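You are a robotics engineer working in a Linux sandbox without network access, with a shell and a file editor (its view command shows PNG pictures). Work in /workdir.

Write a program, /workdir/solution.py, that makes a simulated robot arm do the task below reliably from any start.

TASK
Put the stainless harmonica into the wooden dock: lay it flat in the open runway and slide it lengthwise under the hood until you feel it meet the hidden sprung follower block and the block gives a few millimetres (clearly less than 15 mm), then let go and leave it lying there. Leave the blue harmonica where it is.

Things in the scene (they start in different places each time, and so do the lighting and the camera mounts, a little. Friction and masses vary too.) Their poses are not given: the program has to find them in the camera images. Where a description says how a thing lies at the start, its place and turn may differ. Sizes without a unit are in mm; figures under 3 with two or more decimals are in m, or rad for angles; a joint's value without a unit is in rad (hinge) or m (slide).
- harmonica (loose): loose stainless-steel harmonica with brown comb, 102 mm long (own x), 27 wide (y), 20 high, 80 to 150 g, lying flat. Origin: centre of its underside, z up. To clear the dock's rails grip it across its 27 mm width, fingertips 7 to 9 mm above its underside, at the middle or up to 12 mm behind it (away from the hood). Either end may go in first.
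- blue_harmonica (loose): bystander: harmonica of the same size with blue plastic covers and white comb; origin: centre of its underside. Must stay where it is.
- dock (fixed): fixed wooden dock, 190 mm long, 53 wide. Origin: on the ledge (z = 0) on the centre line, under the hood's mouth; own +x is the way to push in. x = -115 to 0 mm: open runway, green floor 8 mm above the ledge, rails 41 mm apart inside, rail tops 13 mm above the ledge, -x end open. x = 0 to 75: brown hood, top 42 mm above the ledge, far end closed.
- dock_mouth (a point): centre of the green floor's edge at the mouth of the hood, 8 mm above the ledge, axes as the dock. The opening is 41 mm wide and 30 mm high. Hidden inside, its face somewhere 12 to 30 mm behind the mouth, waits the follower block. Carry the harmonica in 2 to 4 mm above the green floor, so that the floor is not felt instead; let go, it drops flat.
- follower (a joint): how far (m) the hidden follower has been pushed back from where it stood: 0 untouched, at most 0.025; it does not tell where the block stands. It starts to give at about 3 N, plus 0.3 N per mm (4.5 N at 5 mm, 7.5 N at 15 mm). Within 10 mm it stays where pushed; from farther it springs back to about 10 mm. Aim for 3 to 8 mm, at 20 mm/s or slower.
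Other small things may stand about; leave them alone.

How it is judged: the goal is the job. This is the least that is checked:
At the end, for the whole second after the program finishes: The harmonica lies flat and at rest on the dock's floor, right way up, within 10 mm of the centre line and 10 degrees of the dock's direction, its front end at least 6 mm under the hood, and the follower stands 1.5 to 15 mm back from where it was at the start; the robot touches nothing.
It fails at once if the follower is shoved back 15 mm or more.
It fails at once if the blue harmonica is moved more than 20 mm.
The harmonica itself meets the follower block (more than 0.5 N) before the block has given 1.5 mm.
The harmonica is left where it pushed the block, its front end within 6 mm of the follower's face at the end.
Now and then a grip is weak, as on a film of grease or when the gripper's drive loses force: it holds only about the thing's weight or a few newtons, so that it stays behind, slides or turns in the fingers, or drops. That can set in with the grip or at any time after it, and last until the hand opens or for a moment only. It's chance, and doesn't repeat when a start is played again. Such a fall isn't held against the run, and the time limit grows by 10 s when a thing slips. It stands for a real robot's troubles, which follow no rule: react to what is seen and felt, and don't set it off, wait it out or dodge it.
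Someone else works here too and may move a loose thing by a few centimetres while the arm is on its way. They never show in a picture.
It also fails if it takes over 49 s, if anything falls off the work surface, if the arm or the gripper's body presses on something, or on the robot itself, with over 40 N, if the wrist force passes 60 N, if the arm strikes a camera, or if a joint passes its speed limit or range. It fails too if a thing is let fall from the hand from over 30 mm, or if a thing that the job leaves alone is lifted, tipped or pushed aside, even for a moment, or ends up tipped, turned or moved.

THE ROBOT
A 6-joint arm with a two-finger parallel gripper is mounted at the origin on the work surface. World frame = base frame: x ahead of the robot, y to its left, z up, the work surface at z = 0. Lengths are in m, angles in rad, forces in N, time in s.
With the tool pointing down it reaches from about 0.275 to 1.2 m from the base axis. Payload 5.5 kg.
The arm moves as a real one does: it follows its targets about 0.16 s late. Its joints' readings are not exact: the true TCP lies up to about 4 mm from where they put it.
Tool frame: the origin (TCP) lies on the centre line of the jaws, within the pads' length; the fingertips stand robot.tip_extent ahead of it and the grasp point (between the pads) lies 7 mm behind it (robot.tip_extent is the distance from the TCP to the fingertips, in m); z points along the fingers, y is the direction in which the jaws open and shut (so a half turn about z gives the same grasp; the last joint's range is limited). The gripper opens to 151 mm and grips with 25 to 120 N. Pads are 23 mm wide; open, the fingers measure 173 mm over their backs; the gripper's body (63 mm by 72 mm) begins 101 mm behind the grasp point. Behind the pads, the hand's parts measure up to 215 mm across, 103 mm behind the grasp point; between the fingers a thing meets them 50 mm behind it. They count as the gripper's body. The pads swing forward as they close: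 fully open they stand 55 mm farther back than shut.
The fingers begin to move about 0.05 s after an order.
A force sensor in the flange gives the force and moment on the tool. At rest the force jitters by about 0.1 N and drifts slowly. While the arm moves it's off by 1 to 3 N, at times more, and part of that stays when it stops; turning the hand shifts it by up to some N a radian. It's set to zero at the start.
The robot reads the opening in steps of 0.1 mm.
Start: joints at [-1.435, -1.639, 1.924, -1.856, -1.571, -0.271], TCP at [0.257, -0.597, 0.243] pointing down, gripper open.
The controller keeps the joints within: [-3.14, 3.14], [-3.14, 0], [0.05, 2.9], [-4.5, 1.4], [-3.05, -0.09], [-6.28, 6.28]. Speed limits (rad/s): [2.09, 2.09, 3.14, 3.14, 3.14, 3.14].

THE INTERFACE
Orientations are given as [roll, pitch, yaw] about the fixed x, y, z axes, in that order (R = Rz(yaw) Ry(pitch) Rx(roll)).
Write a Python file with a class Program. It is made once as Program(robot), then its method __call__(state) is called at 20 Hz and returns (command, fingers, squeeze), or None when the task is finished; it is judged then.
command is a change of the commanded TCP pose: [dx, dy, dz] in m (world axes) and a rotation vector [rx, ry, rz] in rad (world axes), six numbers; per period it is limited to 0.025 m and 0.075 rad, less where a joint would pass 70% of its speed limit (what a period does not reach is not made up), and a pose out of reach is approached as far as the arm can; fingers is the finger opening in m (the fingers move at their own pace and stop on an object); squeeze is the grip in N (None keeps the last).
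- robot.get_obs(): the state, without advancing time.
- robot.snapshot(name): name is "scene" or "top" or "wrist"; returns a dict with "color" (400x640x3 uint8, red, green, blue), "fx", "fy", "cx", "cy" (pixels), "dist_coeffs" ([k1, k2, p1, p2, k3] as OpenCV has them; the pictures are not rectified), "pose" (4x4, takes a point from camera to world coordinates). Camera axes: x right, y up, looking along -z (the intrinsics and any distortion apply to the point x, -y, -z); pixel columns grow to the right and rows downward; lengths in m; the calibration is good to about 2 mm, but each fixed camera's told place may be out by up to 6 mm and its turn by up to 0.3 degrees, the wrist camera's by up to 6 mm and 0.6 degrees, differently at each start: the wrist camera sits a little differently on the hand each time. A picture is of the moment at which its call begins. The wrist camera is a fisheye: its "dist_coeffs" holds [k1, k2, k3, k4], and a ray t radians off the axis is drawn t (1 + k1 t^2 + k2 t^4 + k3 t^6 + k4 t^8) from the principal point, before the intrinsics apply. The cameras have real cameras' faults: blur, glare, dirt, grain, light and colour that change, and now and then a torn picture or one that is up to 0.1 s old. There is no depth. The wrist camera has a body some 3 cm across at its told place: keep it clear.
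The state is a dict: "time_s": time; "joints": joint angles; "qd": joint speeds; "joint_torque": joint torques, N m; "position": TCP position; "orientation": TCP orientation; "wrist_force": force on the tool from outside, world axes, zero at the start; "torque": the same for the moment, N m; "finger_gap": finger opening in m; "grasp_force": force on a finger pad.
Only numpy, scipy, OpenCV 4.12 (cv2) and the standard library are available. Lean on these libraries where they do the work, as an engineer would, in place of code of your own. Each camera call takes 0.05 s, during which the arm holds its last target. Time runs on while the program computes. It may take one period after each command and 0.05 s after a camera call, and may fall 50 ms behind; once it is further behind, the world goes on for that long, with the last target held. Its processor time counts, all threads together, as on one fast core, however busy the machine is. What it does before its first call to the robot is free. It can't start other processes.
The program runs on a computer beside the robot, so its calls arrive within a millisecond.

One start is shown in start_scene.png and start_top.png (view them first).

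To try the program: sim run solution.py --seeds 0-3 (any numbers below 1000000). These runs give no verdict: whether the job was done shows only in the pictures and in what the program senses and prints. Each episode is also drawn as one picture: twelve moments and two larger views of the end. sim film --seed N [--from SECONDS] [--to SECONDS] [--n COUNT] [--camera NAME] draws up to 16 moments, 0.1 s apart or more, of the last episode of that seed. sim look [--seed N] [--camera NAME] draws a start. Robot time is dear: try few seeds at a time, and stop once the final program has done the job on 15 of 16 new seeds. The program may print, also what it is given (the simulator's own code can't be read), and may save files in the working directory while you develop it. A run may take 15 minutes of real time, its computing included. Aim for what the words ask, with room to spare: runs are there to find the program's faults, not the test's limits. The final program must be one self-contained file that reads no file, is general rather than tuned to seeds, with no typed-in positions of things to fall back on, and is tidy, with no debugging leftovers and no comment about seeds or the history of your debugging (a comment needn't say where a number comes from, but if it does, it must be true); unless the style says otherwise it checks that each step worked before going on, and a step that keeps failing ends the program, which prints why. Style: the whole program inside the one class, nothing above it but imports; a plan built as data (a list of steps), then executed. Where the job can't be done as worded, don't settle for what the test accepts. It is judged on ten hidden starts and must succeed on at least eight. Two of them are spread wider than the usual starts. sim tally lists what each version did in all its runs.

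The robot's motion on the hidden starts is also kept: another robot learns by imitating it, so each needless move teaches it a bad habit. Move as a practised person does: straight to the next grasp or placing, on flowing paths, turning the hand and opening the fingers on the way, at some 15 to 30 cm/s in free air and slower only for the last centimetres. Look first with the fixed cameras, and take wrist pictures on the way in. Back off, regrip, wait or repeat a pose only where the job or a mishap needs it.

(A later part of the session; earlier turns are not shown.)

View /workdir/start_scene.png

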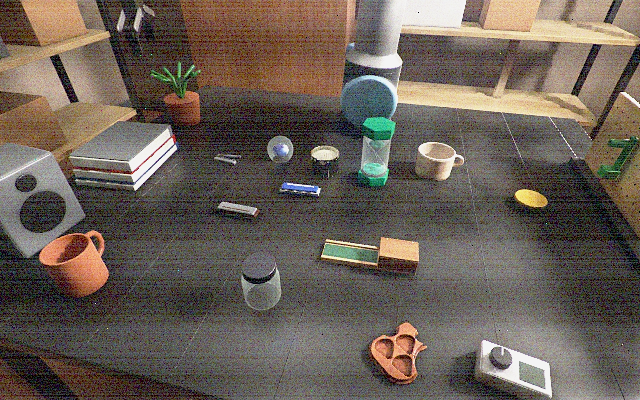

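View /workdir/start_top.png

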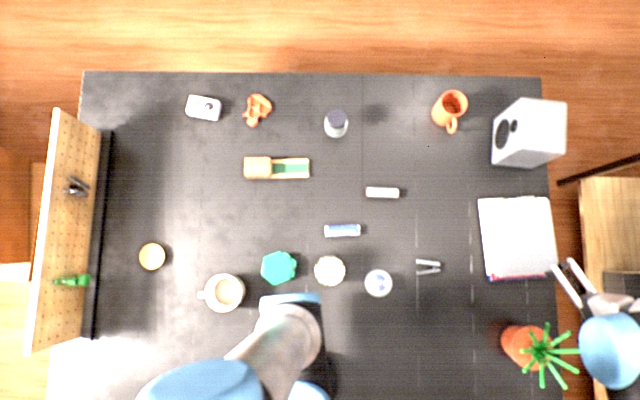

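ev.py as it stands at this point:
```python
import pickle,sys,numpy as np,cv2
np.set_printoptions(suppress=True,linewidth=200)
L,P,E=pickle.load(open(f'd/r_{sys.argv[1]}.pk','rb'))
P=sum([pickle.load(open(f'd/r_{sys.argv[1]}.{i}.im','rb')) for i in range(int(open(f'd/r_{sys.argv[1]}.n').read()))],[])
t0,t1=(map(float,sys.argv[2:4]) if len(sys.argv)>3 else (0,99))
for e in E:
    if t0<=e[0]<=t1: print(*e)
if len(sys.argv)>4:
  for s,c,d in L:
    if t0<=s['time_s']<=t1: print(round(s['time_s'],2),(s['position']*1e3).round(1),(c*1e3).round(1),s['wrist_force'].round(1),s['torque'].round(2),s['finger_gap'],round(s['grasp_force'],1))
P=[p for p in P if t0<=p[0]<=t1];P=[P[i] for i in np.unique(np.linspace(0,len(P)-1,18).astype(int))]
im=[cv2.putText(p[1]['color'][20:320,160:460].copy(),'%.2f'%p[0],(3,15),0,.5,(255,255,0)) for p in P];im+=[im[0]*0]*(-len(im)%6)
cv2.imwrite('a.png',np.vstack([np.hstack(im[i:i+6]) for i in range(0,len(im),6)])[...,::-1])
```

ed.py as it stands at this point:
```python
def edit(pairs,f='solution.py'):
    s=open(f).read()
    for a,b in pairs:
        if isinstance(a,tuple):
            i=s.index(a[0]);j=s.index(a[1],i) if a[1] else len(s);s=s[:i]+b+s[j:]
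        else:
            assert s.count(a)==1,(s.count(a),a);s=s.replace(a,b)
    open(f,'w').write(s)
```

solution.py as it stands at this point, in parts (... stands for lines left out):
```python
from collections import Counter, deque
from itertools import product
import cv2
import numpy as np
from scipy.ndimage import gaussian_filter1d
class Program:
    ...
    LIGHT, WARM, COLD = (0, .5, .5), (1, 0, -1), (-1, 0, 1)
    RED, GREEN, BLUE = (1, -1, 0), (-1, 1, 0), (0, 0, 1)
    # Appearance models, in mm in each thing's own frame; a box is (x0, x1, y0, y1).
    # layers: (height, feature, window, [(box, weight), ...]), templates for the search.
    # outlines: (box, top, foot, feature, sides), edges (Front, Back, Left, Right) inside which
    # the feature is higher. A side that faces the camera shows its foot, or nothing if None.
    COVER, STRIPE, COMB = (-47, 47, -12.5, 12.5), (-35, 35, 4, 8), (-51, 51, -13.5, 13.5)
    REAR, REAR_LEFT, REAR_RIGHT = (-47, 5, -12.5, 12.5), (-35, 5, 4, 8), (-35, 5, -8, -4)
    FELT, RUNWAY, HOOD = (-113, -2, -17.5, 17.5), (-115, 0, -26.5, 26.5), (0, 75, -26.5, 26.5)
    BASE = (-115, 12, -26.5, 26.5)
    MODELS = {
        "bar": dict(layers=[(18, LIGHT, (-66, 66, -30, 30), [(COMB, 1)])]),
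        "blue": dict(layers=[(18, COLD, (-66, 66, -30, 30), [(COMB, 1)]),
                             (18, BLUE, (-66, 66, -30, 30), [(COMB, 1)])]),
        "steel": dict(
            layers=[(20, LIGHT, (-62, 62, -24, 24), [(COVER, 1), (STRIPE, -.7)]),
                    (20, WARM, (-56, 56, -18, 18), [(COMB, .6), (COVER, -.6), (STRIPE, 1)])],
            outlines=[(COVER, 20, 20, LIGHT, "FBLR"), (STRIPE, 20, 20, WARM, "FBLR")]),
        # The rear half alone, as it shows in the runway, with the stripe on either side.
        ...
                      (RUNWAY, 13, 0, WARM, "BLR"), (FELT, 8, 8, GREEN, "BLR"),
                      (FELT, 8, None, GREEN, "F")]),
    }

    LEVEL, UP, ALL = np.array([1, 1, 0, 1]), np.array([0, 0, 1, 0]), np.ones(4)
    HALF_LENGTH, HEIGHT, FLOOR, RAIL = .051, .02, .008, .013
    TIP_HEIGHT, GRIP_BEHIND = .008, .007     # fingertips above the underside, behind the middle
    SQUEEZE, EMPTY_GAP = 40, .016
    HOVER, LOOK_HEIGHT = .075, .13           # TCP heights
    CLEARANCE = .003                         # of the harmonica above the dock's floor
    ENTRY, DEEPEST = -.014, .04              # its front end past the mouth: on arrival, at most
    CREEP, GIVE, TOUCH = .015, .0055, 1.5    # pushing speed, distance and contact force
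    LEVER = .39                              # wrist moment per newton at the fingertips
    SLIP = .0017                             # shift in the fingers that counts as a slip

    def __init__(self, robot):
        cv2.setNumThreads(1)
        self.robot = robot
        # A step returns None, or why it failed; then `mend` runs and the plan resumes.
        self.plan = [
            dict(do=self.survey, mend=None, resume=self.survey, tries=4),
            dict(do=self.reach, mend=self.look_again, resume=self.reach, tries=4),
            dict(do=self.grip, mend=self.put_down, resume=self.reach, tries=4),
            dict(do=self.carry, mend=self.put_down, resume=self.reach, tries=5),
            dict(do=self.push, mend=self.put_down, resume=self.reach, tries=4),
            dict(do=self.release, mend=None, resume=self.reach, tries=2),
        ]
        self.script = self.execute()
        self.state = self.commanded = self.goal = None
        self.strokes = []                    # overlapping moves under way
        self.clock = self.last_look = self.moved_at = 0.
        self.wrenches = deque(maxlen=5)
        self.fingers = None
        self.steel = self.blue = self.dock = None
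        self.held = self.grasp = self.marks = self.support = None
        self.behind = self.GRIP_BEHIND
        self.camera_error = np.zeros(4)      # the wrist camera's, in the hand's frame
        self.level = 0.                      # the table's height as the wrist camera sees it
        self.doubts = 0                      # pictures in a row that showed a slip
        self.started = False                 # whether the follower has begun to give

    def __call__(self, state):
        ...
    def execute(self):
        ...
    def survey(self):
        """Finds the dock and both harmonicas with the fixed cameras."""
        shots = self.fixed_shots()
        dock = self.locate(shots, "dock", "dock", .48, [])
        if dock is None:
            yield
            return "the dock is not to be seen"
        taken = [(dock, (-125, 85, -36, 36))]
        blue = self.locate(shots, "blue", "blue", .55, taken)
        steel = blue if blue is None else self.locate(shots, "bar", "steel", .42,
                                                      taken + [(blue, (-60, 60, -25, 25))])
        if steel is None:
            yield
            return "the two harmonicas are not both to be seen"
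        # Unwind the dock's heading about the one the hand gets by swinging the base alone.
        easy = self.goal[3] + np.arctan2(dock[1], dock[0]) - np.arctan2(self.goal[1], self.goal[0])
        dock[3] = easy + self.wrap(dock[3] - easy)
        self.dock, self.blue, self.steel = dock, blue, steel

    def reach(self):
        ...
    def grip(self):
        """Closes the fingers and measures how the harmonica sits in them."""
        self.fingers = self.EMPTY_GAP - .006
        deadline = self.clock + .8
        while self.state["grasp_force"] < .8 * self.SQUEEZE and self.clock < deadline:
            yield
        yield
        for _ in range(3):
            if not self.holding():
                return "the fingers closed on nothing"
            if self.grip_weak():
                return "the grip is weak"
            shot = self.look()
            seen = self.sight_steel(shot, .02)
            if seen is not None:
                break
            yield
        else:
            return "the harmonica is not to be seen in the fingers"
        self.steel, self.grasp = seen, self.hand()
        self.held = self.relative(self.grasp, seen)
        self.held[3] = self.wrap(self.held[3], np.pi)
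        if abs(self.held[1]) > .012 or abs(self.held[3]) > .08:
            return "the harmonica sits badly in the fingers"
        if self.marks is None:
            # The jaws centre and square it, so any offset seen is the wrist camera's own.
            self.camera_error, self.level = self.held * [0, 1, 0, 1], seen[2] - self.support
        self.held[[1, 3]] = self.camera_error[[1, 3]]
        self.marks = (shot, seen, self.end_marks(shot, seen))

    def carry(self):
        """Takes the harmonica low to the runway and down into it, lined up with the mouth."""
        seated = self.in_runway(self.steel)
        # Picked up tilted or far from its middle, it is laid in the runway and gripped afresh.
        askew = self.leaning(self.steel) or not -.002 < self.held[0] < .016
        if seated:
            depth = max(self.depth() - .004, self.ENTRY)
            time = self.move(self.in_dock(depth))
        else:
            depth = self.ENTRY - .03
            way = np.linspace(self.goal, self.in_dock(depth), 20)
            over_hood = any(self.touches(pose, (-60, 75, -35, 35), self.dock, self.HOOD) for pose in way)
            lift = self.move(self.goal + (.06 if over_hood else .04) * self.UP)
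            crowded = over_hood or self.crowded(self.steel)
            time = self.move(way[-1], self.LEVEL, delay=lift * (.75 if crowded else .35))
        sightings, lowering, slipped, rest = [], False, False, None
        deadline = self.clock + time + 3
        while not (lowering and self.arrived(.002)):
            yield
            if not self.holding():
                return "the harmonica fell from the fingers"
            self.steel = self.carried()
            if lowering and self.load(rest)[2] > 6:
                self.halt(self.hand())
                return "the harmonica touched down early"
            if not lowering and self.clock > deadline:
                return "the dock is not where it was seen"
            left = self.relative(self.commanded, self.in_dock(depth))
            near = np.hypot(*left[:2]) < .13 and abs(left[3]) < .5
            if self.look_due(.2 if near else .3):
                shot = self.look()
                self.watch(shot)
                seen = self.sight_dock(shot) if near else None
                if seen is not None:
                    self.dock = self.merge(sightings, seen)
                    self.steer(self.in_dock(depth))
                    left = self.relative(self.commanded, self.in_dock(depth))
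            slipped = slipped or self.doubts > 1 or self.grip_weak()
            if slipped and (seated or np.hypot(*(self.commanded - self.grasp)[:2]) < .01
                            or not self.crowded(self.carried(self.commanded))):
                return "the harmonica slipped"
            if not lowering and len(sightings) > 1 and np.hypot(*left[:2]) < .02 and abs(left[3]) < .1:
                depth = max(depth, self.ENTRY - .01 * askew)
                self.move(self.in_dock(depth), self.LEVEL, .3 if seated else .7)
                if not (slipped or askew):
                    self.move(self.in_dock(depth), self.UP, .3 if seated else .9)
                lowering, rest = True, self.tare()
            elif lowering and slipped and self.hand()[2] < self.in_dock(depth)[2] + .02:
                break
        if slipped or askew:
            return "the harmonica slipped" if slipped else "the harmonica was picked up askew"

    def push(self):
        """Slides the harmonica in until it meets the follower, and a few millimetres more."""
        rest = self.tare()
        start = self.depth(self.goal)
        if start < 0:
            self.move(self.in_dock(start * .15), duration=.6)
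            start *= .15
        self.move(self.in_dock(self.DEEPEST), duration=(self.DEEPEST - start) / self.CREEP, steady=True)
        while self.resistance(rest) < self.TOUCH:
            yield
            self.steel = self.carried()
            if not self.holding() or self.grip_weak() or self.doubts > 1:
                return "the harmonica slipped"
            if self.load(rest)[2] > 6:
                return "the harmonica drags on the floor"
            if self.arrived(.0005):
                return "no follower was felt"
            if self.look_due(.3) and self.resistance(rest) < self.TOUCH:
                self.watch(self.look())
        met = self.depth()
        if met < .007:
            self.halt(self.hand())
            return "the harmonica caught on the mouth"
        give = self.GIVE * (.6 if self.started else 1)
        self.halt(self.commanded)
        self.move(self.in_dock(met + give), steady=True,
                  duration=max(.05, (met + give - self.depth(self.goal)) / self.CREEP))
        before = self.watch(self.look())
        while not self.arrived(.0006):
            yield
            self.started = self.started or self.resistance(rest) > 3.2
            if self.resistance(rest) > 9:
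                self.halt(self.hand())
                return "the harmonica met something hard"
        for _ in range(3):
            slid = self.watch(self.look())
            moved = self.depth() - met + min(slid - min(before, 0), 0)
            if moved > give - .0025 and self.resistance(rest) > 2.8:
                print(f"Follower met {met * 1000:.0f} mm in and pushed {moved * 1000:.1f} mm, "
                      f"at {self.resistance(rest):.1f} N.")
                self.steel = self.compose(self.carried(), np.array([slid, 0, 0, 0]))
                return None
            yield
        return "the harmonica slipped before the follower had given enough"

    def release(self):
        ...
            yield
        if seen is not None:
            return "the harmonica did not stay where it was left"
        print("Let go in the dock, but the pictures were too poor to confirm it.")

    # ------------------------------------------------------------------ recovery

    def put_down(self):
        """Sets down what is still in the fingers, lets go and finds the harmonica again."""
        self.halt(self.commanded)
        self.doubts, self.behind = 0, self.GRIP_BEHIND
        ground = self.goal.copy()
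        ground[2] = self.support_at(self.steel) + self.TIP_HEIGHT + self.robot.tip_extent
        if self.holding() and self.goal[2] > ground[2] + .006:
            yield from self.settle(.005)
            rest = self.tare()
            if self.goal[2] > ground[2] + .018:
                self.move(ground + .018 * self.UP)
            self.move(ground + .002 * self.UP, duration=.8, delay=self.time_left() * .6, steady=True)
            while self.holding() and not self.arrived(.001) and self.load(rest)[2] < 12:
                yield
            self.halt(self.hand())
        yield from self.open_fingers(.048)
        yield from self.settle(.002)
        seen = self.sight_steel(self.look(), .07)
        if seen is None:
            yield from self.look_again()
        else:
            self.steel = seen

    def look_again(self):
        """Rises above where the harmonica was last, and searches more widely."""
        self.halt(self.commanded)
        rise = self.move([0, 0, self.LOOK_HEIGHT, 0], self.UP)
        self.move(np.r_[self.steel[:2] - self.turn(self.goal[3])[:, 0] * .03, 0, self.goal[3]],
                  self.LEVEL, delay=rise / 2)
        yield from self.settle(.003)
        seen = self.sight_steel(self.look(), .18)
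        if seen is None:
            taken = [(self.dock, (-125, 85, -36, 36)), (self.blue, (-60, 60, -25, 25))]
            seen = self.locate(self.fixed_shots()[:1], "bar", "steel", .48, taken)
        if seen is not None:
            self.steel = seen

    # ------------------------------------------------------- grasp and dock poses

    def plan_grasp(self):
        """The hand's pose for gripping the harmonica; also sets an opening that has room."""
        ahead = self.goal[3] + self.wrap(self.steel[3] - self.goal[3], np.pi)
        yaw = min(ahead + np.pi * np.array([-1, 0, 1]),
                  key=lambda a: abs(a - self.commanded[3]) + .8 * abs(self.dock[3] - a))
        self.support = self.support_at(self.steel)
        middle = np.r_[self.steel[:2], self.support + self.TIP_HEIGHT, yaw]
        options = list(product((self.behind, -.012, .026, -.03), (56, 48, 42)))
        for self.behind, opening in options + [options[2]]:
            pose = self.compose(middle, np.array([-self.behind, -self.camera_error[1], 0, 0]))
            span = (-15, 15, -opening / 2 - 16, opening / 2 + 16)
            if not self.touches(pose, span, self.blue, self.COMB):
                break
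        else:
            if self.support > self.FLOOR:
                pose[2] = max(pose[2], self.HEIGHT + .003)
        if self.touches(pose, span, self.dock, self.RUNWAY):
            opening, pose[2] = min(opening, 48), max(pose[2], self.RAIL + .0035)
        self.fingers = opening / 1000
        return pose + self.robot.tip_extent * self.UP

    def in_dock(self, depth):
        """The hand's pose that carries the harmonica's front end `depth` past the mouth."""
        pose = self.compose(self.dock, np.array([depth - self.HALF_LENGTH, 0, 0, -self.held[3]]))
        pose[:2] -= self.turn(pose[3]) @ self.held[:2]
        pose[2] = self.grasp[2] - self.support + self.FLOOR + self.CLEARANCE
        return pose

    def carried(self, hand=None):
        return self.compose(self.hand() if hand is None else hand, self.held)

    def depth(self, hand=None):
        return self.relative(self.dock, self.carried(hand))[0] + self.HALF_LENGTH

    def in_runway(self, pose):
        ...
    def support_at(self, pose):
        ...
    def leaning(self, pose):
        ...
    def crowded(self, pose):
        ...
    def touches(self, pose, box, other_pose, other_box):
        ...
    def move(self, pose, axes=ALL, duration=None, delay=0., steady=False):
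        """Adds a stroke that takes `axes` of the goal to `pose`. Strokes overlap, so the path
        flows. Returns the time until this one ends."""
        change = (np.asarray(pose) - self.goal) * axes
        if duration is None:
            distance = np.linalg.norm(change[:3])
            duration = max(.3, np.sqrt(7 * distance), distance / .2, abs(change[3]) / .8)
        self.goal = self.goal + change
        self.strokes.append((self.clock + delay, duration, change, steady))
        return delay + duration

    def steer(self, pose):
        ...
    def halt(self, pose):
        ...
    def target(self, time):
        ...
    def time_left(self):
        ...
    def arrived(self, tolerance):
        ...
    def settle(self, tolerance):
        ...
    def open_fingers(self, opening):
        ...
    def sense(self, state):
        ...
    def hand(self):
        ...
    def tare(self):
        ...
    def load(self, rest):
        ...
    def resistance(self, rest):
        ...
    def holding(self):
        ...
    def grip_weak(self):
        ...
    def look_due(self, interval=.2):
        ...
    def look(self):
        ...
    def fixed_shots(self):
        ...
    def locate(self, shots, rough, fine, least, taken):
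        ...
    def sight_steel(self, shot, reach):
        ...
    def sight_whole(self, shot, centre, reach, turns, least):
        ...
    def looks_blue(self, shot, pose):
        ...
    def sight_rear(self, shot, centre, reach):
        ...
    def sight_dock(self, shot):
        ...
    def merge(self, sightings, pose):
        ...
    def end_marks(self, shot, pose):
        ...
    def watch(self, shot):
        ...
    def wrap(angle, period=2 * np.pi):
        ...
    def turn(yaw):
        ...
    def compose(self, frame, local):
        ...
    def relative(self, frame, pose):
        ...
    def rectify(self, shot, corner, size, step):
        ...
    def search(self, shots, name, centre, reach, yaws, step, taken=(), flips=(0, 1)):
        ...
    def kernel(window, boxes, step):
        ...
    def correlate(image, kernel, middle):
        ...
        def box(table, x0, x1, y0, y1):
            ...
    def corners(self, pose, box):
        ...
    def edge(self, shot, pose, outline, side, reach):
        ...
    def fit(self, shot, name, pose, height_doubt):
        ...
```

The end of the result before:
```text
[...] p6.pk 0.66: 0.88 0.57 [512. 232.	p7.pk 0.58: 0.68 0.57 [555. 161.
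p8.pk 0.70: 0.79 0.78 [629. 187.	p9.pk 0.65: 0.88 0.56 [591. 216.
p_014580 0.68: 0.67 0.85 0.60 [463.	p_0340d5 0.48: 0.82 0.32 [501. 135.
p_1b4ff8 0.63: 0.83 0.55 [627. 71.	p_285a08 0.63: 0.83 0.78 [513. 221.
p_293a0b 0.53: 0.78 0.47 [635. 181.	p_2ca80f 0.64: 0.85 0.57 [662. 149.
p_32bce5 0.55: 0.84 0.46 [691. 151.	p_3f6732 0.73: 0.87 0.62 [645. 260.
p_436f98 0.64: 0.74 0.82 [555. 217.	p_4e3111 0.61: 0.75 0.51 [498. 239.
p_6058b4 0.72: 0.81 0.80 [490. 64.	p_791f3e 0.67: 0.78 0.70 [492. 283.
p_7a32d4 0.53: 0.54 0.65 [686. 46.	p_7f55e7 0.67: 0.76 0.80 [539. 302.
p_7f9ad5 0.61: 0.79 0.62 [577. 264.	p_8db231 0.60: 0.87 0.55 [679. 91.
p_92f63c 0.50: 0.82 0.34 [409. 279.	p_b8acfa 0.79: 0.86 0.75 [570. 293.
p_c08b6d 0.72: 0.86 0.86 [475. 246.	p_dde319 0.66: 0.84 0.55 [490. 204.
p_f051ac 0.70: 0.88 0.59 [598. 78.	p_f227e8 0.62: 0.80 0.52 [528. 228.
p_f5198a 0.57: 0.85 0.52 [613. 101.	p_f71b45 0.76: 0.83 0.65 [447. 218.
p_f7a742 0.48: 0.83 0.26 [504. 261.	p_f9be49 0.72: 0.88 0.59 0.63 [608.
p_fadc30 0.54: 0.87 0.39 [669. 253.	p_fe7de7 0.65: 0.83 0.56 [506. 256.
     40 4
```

```bash
cd /workdir; rm -f d/r_*; cat solution.py tail_dev.py > dev.py; sim run dev.py --seeds 100-107 | grep -v -e printed -e drawn; ls pics | tail -3
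```

```text
seed 100: ran (12.55 s)
  peaks (forces smoothed over 0.04 s; joint_speed as a share of its limit): {'wrist_N': 12.2, 'joint_speed': 0.39}
    log 076901
    Follower met 29 mm in and pushed 5.1 mm, at 4.6 N.
    The harmonica lies in the dock.
    held [  8.2   1.5 -18.4  -1. ] t 11.25
seed 101: ran (11.7 s)
  peaks (forces smoothed over 0.04 s; joint_speed as a share of its limit): {'wrist_N': 11.65, 'joint_speed': 0.36}
    log 0304e0
    Follower met 17 mm in and pushed 5.1 mm, at 4.8 N.
    The harmonica lies in the dock.
    held [  8.1   1.1 -17.6  -0.1] t 10.4
seed 102: ran (11.8 s, 0.05 s of it while the program computed)
  peaks (forces smoothed over 0.04 s; joint_speed as a share of its limit): {'wrist_N': 12.64, 'joint_speed': 0.26}; upsets: ['harmonica was moved 26 mm at 1.6 s']
    log c9590c
    Follower met 25 mm in and pushed 5.0 mm, at 4.7 N.
    The harmonica lies in the dock.
    held [  7.2   2.1 -23.5   0.1] t 10.5
seed 103: ran (12.47 s, 0.07 s of it while the program computed)
  peaks (forces smoothed over 0.04 s; joint_speed as a share of its limit): {'wrist_N': 12.16, 'joint_speed': 0.33}; upsets: ['harmonica was moved 18 mm at 2.4 s']
    log c9acb0
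    Follower met 29 mm in and pushed 5.0 mm, at 4.8 N.
    The harmonica lies in the dock.
    held [  7.8  -1.6 -18.3  -0. ] t 11.1667
seed 104: ran (11.17 s, 0.07 s of it while the program computed)
  peaks (forces smoothed over 0.04 s; joint_speed as a share of its limit): {'wrist_N': 11.18, 'joint_speed': 0.24}
    log 61837f
    Follower met 19 mm in and pushed 4.8 mm, at 4.5 N.
    The harmonica lies in the dock.
    held [  7.    2.6 -17.9  -0.1] t 9.8667
seed 105: ran (11.11 s, 0.06 s of it while the program computed)
  peaks (forces smoothed over 0.04 s; joint_speed as a share of its limit): {'wrist_N': 11.84, 'joint_speed': 0.31}; upsets: ['harmonica was moved 29 mm at 2.5 s']
    log 26bc48
    Follower met 19 mm in and pushed 5.0 mm, at 4.7 N.
    The harmonica lies in the dock.
    held [  7.1  -3.5 -18.3   1. ] t 9.8083
seed 106: ran (11.8 s, 0.05 s of it while the program computed)
  peaks (forces smoothed over 0.04 s; joint_speed as a share of its limit): {'wrist_N': 11.24, 'joint_speed': 0.24}
    log 78d0f2
    Follower met 30 mm in and pushed 4.8 mm, at 4.8 N.
    The harmonica lies in the dock.
    held [  7.4   1.  -17.   -0.5] t 10.5
seed 107: ran (11.12 s, 0.07 s of it while the program computed)
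  peaks (forces smoothed over 0.04 s; joint_speed as a share of its limit): {'wrist_N': 11.11, 'joint_speed': 0.26}
    log c805d9
    Follower met 19 mm in and pushed 5.0 mm, at 4.6 N.
    The harmonica lies in the dock.
    held [  6.3   0.6 -22.8   0.1] t 9.825
8 run
look_1.png
part_0_0.png
part_1_0.png
```

```bash
cd /workdir; cat > pl.py <<'E'
import pickle,sys,numpy as np,cv2
rows=[]
for k in sys.argv[1:]:
    L,_,E=pickle.load(open(f'd/r_{k}.pk','rb'))
    t=np.array([l[0]['time_s'] for l in L]);p=np.array([l[0]['position'] for l in L]);y=np.unwrap([l[0]['orientation'][2] for l in L])
    v=np.linalg.norm(np.diff(p,axis=0),axis=1)/np.diff(t);tm=(t[1:]+t[:-1])/2
    im=np.full((230,1500,3),255,'u1')
    for i in range(13): cv2.line(im,(i*90,0),(i*90,230),(220,)*3)
    for j in range(4): cv2.line(im,(0,220-j*60),(1100,220-j*60),(220,)*3)
    for T,Y,c in ((tm,v*600,(0,0,255)),(t,p[:,2]*600,(255,0,0)),(tm,abs(np.diff(y))/np.diff(t)*100,(0,160,0)),(t,np.array([l[0]['finger_gap'] for l in L])*600,(0,0,0))):
        cv2.polylines(im,[np.int32(np.c_[T*90,220-Y])],False,c,1,cv2.LINE_AA)
    cv2.polylines(im,[np.int32(np.c_[1350+p[:,1]*380,(p[:,0]-.2)*380])],False,(0,0,0),1,cv2.LINE_AA);rows.append(im)
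cv2.imwrite('a.png',np.vstack(rows))
E
python3 pl.py 076901 0304e0 c9590c c9acb0 26bc48 c805d9; python3 ev.py 26bc48 0 4 >log; python3 pl.py 076901 0304e0 c9590c c9acb0 26bc48 c805d9; cat log; ls -t pics | head -3
```

View /workdir/a.png

```text
2.21 fit steel [502.3 -28.6  -0.7 244.7] 0.76 score 0.36 hand [ 417. -211.  209.   24.]
2.21 fit steel [502.2 -28.4   0.2 245.2] 0.71 score 0.38 hand [ 417. -211.  209.   24.]
2.41 fit steel [503.1 -28.8   1.4 245. ] 0.94 score 0.59 hand [ 437. -165.  188.   35.]
2.61 fit steel [528.4  -9.3   2.  244.7] 0.76 score 0.52 hand [ 460. -120.  162.   45.]
2.81 fit steel [526.7  -8.7   2.3 244.7] 0.88 score 0.74 hand [482. -79. 135.  54.]
3.01 fit steel [527.   -8.7   2.8 244.5] 0.97 score 0.82 hand [505. -44. 112.  60.]
3.21 fit steel [527.1  -8.6   2.8 244.3] 0.97 score 0.78 hand [521. -21.  92.  64.]
3.41 fit steel [526.8  -9.    0.6 244.5] 0.97 score 0.77 hand [524. -16.  71.  65.]
3.61 fit steel [527.   -8.9   0.7 244.6] 0.94 score 0.76 hand [524. -15.  50.  65.]
film_67_107.png
film_67_106.png
film_67_105.png
```

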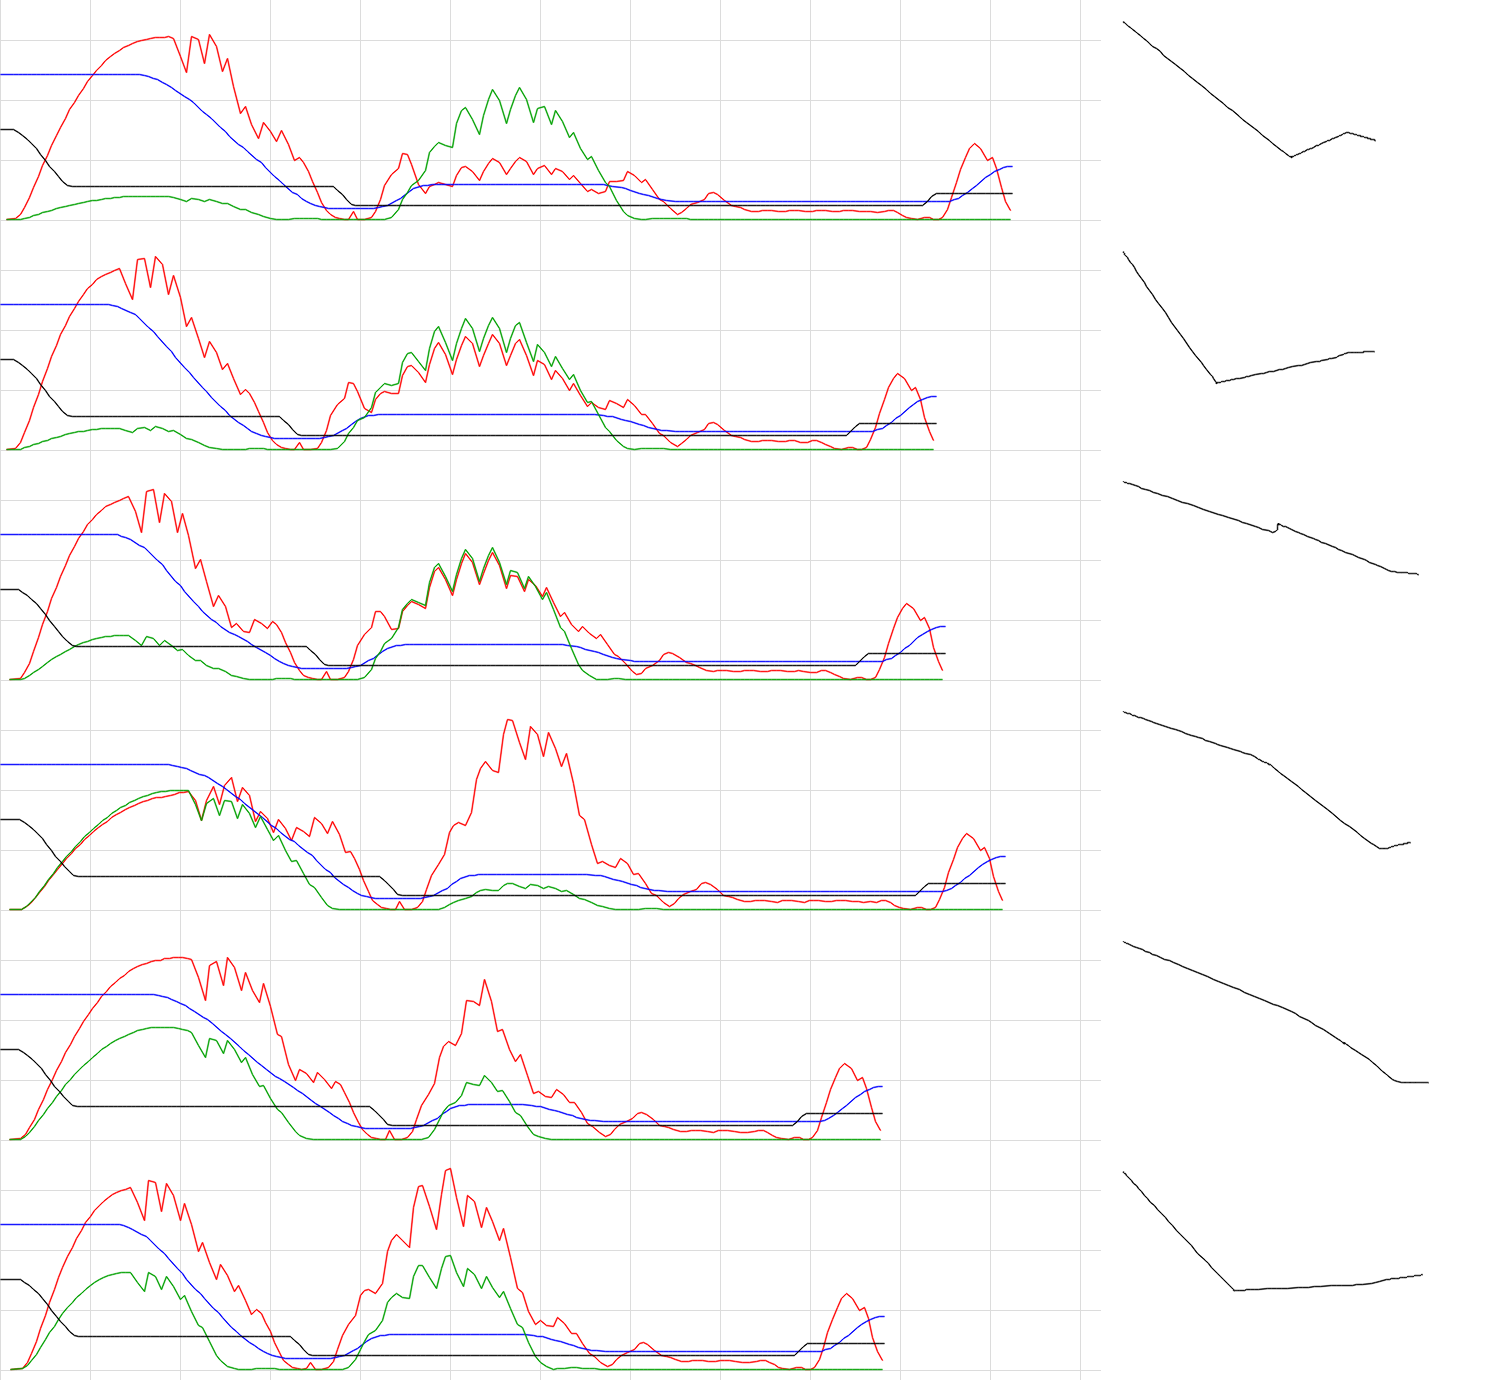

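```bash
cd /workdir; python3 - <<'E'
from ed import edit
edit([
("distance / .2, abs","distance / .185, abs"),
(("    def plan_grasp(","    def in_dock("),'''    def plan_grasp(self):
        """The hand's pose for gripping the harmonica; also sets an opening that has room."""
        # Of the two ways round, take the one with less turning from here to the dock.
        nearest = self.goal[3] + self.wrap(self.steel[3] - self.goal[3], np.pi)
        yaw = min(nearest + np.pi * np.array([-1, 0, 1]),
                  key=lambda a: abs(a - self.commanded[3]) + .8 * abs(self.dock[3] - a))
        self.support = self.support_at(self.steel)
        middle = np.r_[self.steel[:2], self.support + self.TIP_HEIGHT, yaw]

        def place(behind):
            return self.compose(middle, np.array([-behind, -self.camera_error[1], 0, 0]))

        def span(opening):
            return -15, 15, -opening / 2 - 16, opening / 2 + 16

        # Next to the blue harmonica, open less, or else grip elsewhere along the length.
        free = [(behind, opening)
                for behind, opening in product((self.behind, -.012, .026, -.03), (56, 48, 42))
                if not self.touches(place(behind), span(opening), self.blue, self.COMB)]
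        self.behind, opening = free[0] if free else (self.behind, 42)
        pose = place(self.behind)
        if not free and self.support > self.FLOOR:
            pose[2] = max(pose[2], self.HEIGHT + .003)
        if self.touches(pose, span(opening), self.dock, self.RUNWAY):
            opening, pose[2] = min(opening, 48), max(pose[2], self.RAIL + .0035)
        self.fingers = opening / 1000
        return pose + self.robot.tip_extent * self.UP

'''),
('''                return "the grip is weak"
''','''                return "the grip is weak"
            if self.state["finger_gap"] < self.NARROW_GAP:
                return "the harmonica lies on its side"
'''),
("    SQUEEZE, EMPTY_GAP = 40, .016\n","    SQUEEZE = 40\n    EMPTY_GAP, NARROW_GAP = .016, .0205      # openings that hold nothing, or its narrow side\n"),
('''        steel = blue if blue is None else self.locate(shots, "bar", "steel", .42,
                                                      taken + [(blue, (-60, 60, -25, 25))])
        if steel is None:
            yield
            return "the two harmonicas are not both to be seen"
''','''        if blue is None:
            return "the blue harmonica is not to be seen"
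        steel = self.locate(shots, "bar", "steel", .42, taken + [(blue, self.AROUND_BLUE)])
        if steel is None:
            return "the steel harmonica is not to be seen"
'''),
('''            yield
            return "the dock is not to be seen"
        taken = [(dock, (-125, 85, -36, 36))]''','''            return "the dock is not to be seen"
        taken = [(dock, self.AROUND_DOCK)]'''),
("[(self.dock, (-125, 85, -36, 36)), (self.blue, (-60, 60, -25, 25))]","[(self.dock, self.AROUND_DOCK), (self.blue, self.AROUND_BLUE)]"),
("    BASE = (-115, 12, -26.5, 26.5)\n","    BASE, AROUND_DOCK, AROUND_BLUE = (-115, 12, -26.5, 26.5), (-125, 85, -36, 36), (-60, 60, -25, 25)\n"),
("dict(do=self.survey, mend=None,","dict(do=self.survey, mend=self.pause,"),
("    def put_down(self):",'''    def pause(self):
        """Gives poor pictures a moment to change."""
        until = self.clock + .3
        while self.clock < until:
            yield

    def put_down(self):'''),
("        self.held = self.grasp = self.marks = self.support = None\n","        self.held = self.grasp = None        # the harmonica in the hand; the hand at the grip\n        self.marks = self.support = None     # how it looked then; the height it lay at\n"),
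("        sightings, lowering, slipped, rest = [], False, False, None\n","        # After a slip it is put down at once, or as soon as it is over a place to lie flat.\n        sightings, lowering, slipped, rest = [], False, False, None\n"),
("        give = self.GIVE * (.6 if self.started else 1)\n","        # The follower stays where an earlier, interrupted push left it.\n        give = self.GIVE * (.6 if self.started else 1)\n"),
("        if start < 0:\n","        if start < 0:                        # no follower is near the mouth: go faster up to it\n"),
])
E
python3 -m pyflakes solution.py 2>&1 | head; awk 'length>105' solution.py; wc -l solution.py
mk(){ (echo "SCEN=$1"; cat solution.py tail_dev.py tail_slip.py) > dev.py; }
mk "{'076901':('s.started',.0273,None,1),'0304e0':('s.depth()>-.04',.034,.25,0),'c9590c':('s.depth()>-.02',.0274,None,1),'c9acb0':('s.depth()>-.2',.0273,.3,1)}"; sim run dev.py --seeds 100-103 | grep -v -e printed; sed -n '/def support_at/,/def rectify/p' solution.py
```

```text
812 solution.py
seed 100: stopped at 0.10 s: the program stopped with an error, or used up its computing time (0.1 s)
  peaks (forces smoothed over 0.04 s; joint_speed as a share of its limit): {'wrist_N': 0.03, 'joint_speed': 0.0}
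    Traceback (most recent call last):
      File "/workdir/dev.py", line 856, in __call__
        r=super().__call__(st)
      File "/workdir/dev.py", line 841, in __call__
        r=super().__call__(st); s.L.append((st,s.commanded.copy(),s.dock))
      File "/workdir/dev.py", line 102, in __call__
        if next(self.script, "over") == "over":
           ~~~~^^^^^^^^^^^^^^^^^^^^^
      File "/workdir/dev.py", line 119, in execute
        trouble = yield from step["do"]()
                  ^^^^^^^^^^^^^^^^^^^^^^^
    TypeError: 'NoneType' object is not iterable
    log 076901
seed 101: stopped at 0.10 s: the program stopped with an error, or used up its computing time (0.1 s)
  peaks (forces smoothed over 0.04 s; joint_speed as a share of its limit): {'wrist_N': 0.03, 'joint_speed': 0.0}
    Traceback (most recent call last):
      File "/workdir/dev.py", line 856, in __call__
        r=super().__call__(st)
      File "/workdir/dev.py", line 841, in __call__
        r=super().__call__(st); s.L.append((st,s.commanded.copy(),s.dock))
      File "/workdir/dev.py", line 102, in __call__
        if next(self.script, "over") == "over":
           ~~~~^^^^^^^^^^^^^^^^^^^^^
      File "/workdir/dev.py", line 119, in execute
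        trouble = yield from step["do"]()
                  ^^^^^^^^^^^^^^^^^^^^^^^
    TypeError: 'NoneType' object is not iterable
    log 0304e0
seed 102: stopped at 0.10 s: the program stopped with an error, or used up its computing time (0.1 s)
  peaks (forces smoothed over 0.04 s; joint_speed as a share of its limit): {'wrist_N': 0.03, 'joint_speed': 0.0}
    Traceback (most recent call last):
      File "/workdir/dev.py", line 856, in __call__
        r=super().__call__(st)
      File "/workdir/dev.py", line 841, in __call__
        r=super().__call__(st); s.L.append((st,s.commanded.copy(),s.dock))
      File "/workdir/dev.py", line 102, in __call__
        if next(self.script, "over") == "over":
           ~~~~^^^^^^^^^^^^^^^^^^^^^
      File "/workdir/dev.py", line 119, in execute
        trouble = yield from step["do"]()
                  ^^^^^^^^^^^^^^^^^^^^^^^
    TypeError: 'NoneType' object is not iterable
    log c9590c
seed 103: stopped at 0.10 s: the program stopped with an error, or used up its computing time (0.1 s)
  peaks (forces smoothed over 0.04 s; joint_speed as a share of its limit): {'wrist_N': 0.03, 'joint_speed': 0.0}
    Traceback (most recent call last):
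      File "/workdir/dev.py", line 856, in __call__
        r=super().__call__(st)
      File "/workdir/dev.py", line 841, in __call__
        r=super().__call__(st); s.L.append((st,s.commanded.copy(),s.dock))
      File "/workdir/dev.py", line 102, in __call__
        if next(self.script, "over") == "over":
           ~~~~^^^^^^^^^^^^^^^^^^^^^
      File "/workdir/dev.py", line 119, in execute
        trouble = yield from step["do"]()
                  ^^^^^^^^^^^^^^^^^^^^^^^
    TypeError: 'NoneType' object is not iterable
    log c9acb0
4 run
    def support_at(self, pose):
        """The height of what a harmonica at `pose` rests on."""
        middle = (-2, 2, -2, 2)
        if self.in_runway(pose):
            return self.FLOOR
        if self.touches(pose, middle, self.dock, self.RUNWAY):
            return self.RAIL - .002
        if self.touches(pose, middle, self.blue, self.COMB):
            return self.HEIGHT
        return self.HEIGHT * .6 if self.touches(pose, (-46, 46, -6, 6), self.blue, self.COVER) else 0.

    def leaning(self, pose):
        """Whether a harmonica at `pose` may lie tilted on the dock or on the blue one."""
        return not self.in_runway(pose) and (self.touches(pose, self.COVER, self.dock, self.RUNWAY)
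                                             or self.touches(pose, self.COVER, self.blue, self.COMB))

    def crowded(self, pose):
        """Whether a harmonica at `pose` is close to the blue one or to the dock."""
        room = (-66, 66, -40, 40)
        return (self.touches(pose, room, self.blue, self.COMB)
                or self.touches(pose, room, self.dock, (-115, 75, -27, 27)))

    def touches(self, pose, box, other_pose, other_box):
        return cv2.intersectConvexConvex(np.float32(self.corners(pose, box) * 1000),
                                         np.float32(self.corners(other_pose, other_box) * 1000))[0] > 0

    # -------------------------------------------------------------------- motion

    def move(self, pose, axes=ALL, duration=None, delay=0., steady=False):
        """Adds a stroke that takes `axes` of the goal to `pose`. Strokes overlap, so the path
        flows. Returns the time until this one ends."""
        change = (np.asarray(pose) - self.goal) * axes
        if duration is None:
            distance = np.linalg.norm(change[:3])
            duration = max(.3, np.sqrt(7 * distance), distance / .185, abs(change[3]) / .8)
        self.goal = self.goal + change
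        self.strokes.append((self.clock + delay, duration, change, steady))
        return delay + duration

    def steer(self, pose):
        """Blends a sideways correction into the moves under way."""
        change = pose - self.goal
        needed = max(.3, np.sqrt(7 * np.hypot(*change[:2])), abs(change[3]) / .8)
        self.move(pose, self.LEVEL, max(needed, min(self.time_left() - .2, .5)))

    def halt(self, pose):
        self.goal, self.strokes = pose.copy(), []

    def target(self, time):
        self.strokes = [s for s in self.strokes if s[0] + s[1] > time]
        pose = self.goal.copy()
        for start, duration, change, steady in self.strokes:
            u = max(0., (time - start) / duration)
            pose -= change * (1 - (u if steady else u * u * (3 - 2 * u)))
        return pose

    def time_left(self):
        return max([0.] + [start + duration - self.clock for start, duration, _, _ in self.strokes])

    def arrived(self, tolerance):
        """Whether the hand is at its goal, or has come to rest as near as it will get."""
        error = self.relative(self.goal, self.hand())
        if np.linalg.norm(error * [1, 1, 1, .05]) < tolerance:
            return True
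        return not self.strokes and self.clock - self.moved_at > .5

    def settle(self, tolerance):
        while not self.arrived(tolerance):
            yield

    def open_fingers(self, opening):
        self.fingers = opening
        deadline = self.clock + .8
        while self.state["finger_gap"] < opening - .005 and self.clock < deadline:
            yield

    # ------------------------------------------------------------------- sensing

    def sense(self, state):
        # The clock of the moves skips pauses for computing.
        self.clock += min(state["time_s"] - self.state["time_s"], .05)
        self.state = state

    def hand(self):
        yaw = self.state["orientation"][2]
        if self.commanded is not None:
            yaw = self.commanded[3] + self.wrap(yaw - self.commanded[3])
        return np.r_[self.state["position"], yaw]

    def tare(self):
        return np.median(self.wrenches, axis=0)

    def load(self, rest):
        return np.r_[self.state["wrist_force"], self.state["torque"]] - rest

    def resistance(self, rest):
        """The force against the push, from the wrist moment, which is steadier than the force."""
        return self.load(rest)[3:5] @ self.turn(self.dock[3])[:, 1] / self.LEVER

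    def holding(self):
        return self.state["finger_gap"] > self.EMPTY_GAP

    def grip_weak(self):
        return self.state["grasp_force"] < .6 * self.SQUEEZE

    def look_due(self, interval=.2):
        return self.clock - self.last_look > (.04 if self.doubts == 1 else interval - .06)

    def look(self):
        shot = self.robot.snapshot("wrist")
        self.sense(self.robot.get_obs())
        self.last_look = self.clock
        return shot

    def fixed_shots(self):
        shots = [self.robot.snapshot(name) for name in ("scene", "top")]
        return [dict(shot, color=cv2.GaussianBlur(shot["color"], (0, 0), .7)) for shot in shots]

    def locate(self, shots, rough, fine, least, taken):
        """Searches the whole work area by one model and confirms the find by another."""
        taken = list(taken)
        for _ in range(3):
            guess, likeness = self.search(shots, rough, np.array([.55, 0, 0, 0]), .45,
                                          np.arange(12) * np.pi / 12, .006, taken)
            yaws = guess[3] + np.radians(np.arange(-12, 13, 4))
            pose, score = max((self.search([shot], fine, guess, .02, yaws, .002) for shot in shots),
                              key=lambda found: found[1])
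            if score + max(likeness - .7, 0) > least:
                return pose
            taken.append((guess, (-50, 50, -30, 30)))
        return None

    def sight_steel(self, shot, reach):
        """The harmonica's pose in a wrist picture, or None. Looks close to where it was first;
        also refreshes the blue one and the dock when they are near enough to matter."""
        if self.touches(self.steel, (-60, 60, -45, 45), self.dock, self.RUNWAY):
            dock = self.sight_dock(shot)
            self.dock = self.dock if dock is None else dock
        if np.hypot(*(self.blue - self.steel)[:2]) < .16:
            blue, score = self.search([shot], "blue", self.blue, .06,
                                      self.blue[3] + np.arange(-3, 4) * .17, .004)
            if score > .65:
                self.blue = blue
        centre = self.steel.copy()
        centre[2] = self.level + self.support_at(centre)
        seated = self.in_runway(centre)
        hidden = seated and self.relative(self.dock, centre)[0] > -self.HALF_LENGTH - .004
        for radius, turns, least in ((.012, np.arange(-1, 2) * .08, 1.25),
                                     (reach, np.arange(-9, 9) * np.pi / 18, 1.)):
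            pose = None if hidden else self.sight_whole(shot, centre, radius, turns, least)
            if pose is None and seated:
                pose = self.sight_rear(shot, centre, min(radius, .04))
            if pose is not None:
                return pose
        return None

    def sight_whole(self, shot, centre, reach, turns, least):
        guess, score = self.search([shot], "steel", centre, reach, centre[3] + turns,
                                   .002 if reach < .1 else .003, [(self.blue, (-30, 30, -10, 10))])
        if score < .35 or self.looks_blue(shot, guess):
            return None
        pose, found = self.fit(shot, "steel", guess, .005)
        return pose if score + found > least else None

    def looks_blue(self, shot, pose):
        """Whether the cover at `pose` is clearly bluer than what surrounds it."""
        corner = self.compose(pose, np.array([-.04, -.04, self.HEIGHT, 0]))
        red, _, blue = cv2.split(self.rectify(shot, corner, (21, 21), .004))
        tint = (blue - red) / (blue + red + 20)
        return np.median(tint[8:11]) - np.median(tint) > .13

    def sight_rear(self, shot, centre, reach):
        yaws = self.dock[3] + np.array([-.06, 0, .06])
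        beside = [(self.dock, (-200, 100, 10, 100)), (self.dock, (-200, 100, -100, -10))]
        (guess, score), name, flip = max(
            ((self.search([shot], name, centre, reach, yaws, .002, beside, flips=(0,)), name, flip)
             for flip, name in enumerate(("rear, stripe left", "rear, stripe right"))),
            key=lambda option: option[0][1])
        if score < .4:
            return None
        pose, found = self.fit(shot, name, guess, .001)
        return pose + [0, 0, 0, flip * np.pi] if found > .5 else None

    def sight_dock(self, shot):
        """The dock's pose in a wrist picture, or None. The runway serves if glare hides the hood."""
        centre = np.r_[self.dock[:2], self.level, self.dock[3]]
        for name in ("dock", "runway"):
            guess, score = self.search([shot], name, centre, .026, centre[3] + np.arange(-2, 3) * .05,
                                       .002, flips=(0,))
            if score > .3:
                pose, found = self.fit(shot, "dock", guess, .001)
                if found > .4 and score + found > .95:
                    return pose
        return None

    def merge(self, sightings, pose):
        """The median of the latest sightings; one that disagrees starts the list afresh."""
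        if sightings:
            change = pose - sightings[-1]
            if np.hypot(*change[:2]) > .006 or abs(change[3]) > .06:
                sightings.clear()
        sightings.append(pose)
        return np.median(sightings[-3:], axis=0)

    def end_marks(self, shot, pose):
        """(offset, contrast) of the cover's and the stripe's ends, for the rear and the front."""
        ends = "BF" if np.cos(pose[3] - self.grasp[3]) > 0 else "FB"
        outlines = [((-47, 47, -6, 6), 20, 20, self.BLUE, ""), (self.STRIPE, 20, 20, self.WARM, "")]
        return np.array([[np.ravel(self.edge(shot, pose, outline, side, .009)[2:])
                          for outline in outlines] for side in ends])

    def watch(self, shot):
        """Compares the held harmonica with the picture taken at the grip, counts pictures that
        show a slip, and returns how far its rear end has shifted forward."""
        first, pose, before = self.marks
        now = self.end_marks(dict(first, color=shot["color"]), pose)
        usable = (np.abs(before[..., 0]) < .0015) & (before[..., 1] > 4)
        usable[1] &= self.depth() < -.006
        shifts = [min((now - before)[end, usable[end], 0], key=abs, default=0.) for end in (0, 1)]
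        self.doubts = self.doubts + 1 if np.abs(shifts).max() > self.SLIP else 0
        return shifts[0]

    # ------------------------------------------------------------------ geometry

    @staticmethod
    def wrap(angle, period=2 * np.pi):
        return (angle + period / 2) % period - period / 2

    @staticmethod
    def turn(yaw):
        c, s = np.cos(yaw), np.sin(yaw)
        return np.array([[c, -s], [s, c]])

    def compose(self, frame, local):
        """Poses are [x, y, z, yaw]. The world pose of `local`, given in `frame`."""
        return frame + np.r_[self.turn(frame[3]) @ local[:2], local[2:]]

    def relative(self, frame, pose):
        d = pose - frame
        return np.r_[d[:2] @ self.turn(frame[3]), d[2], self.wrap(d[3])]

    # -------------------------------------------------------------------- vision

    def rectify(self, shot, corner, size, step):
```

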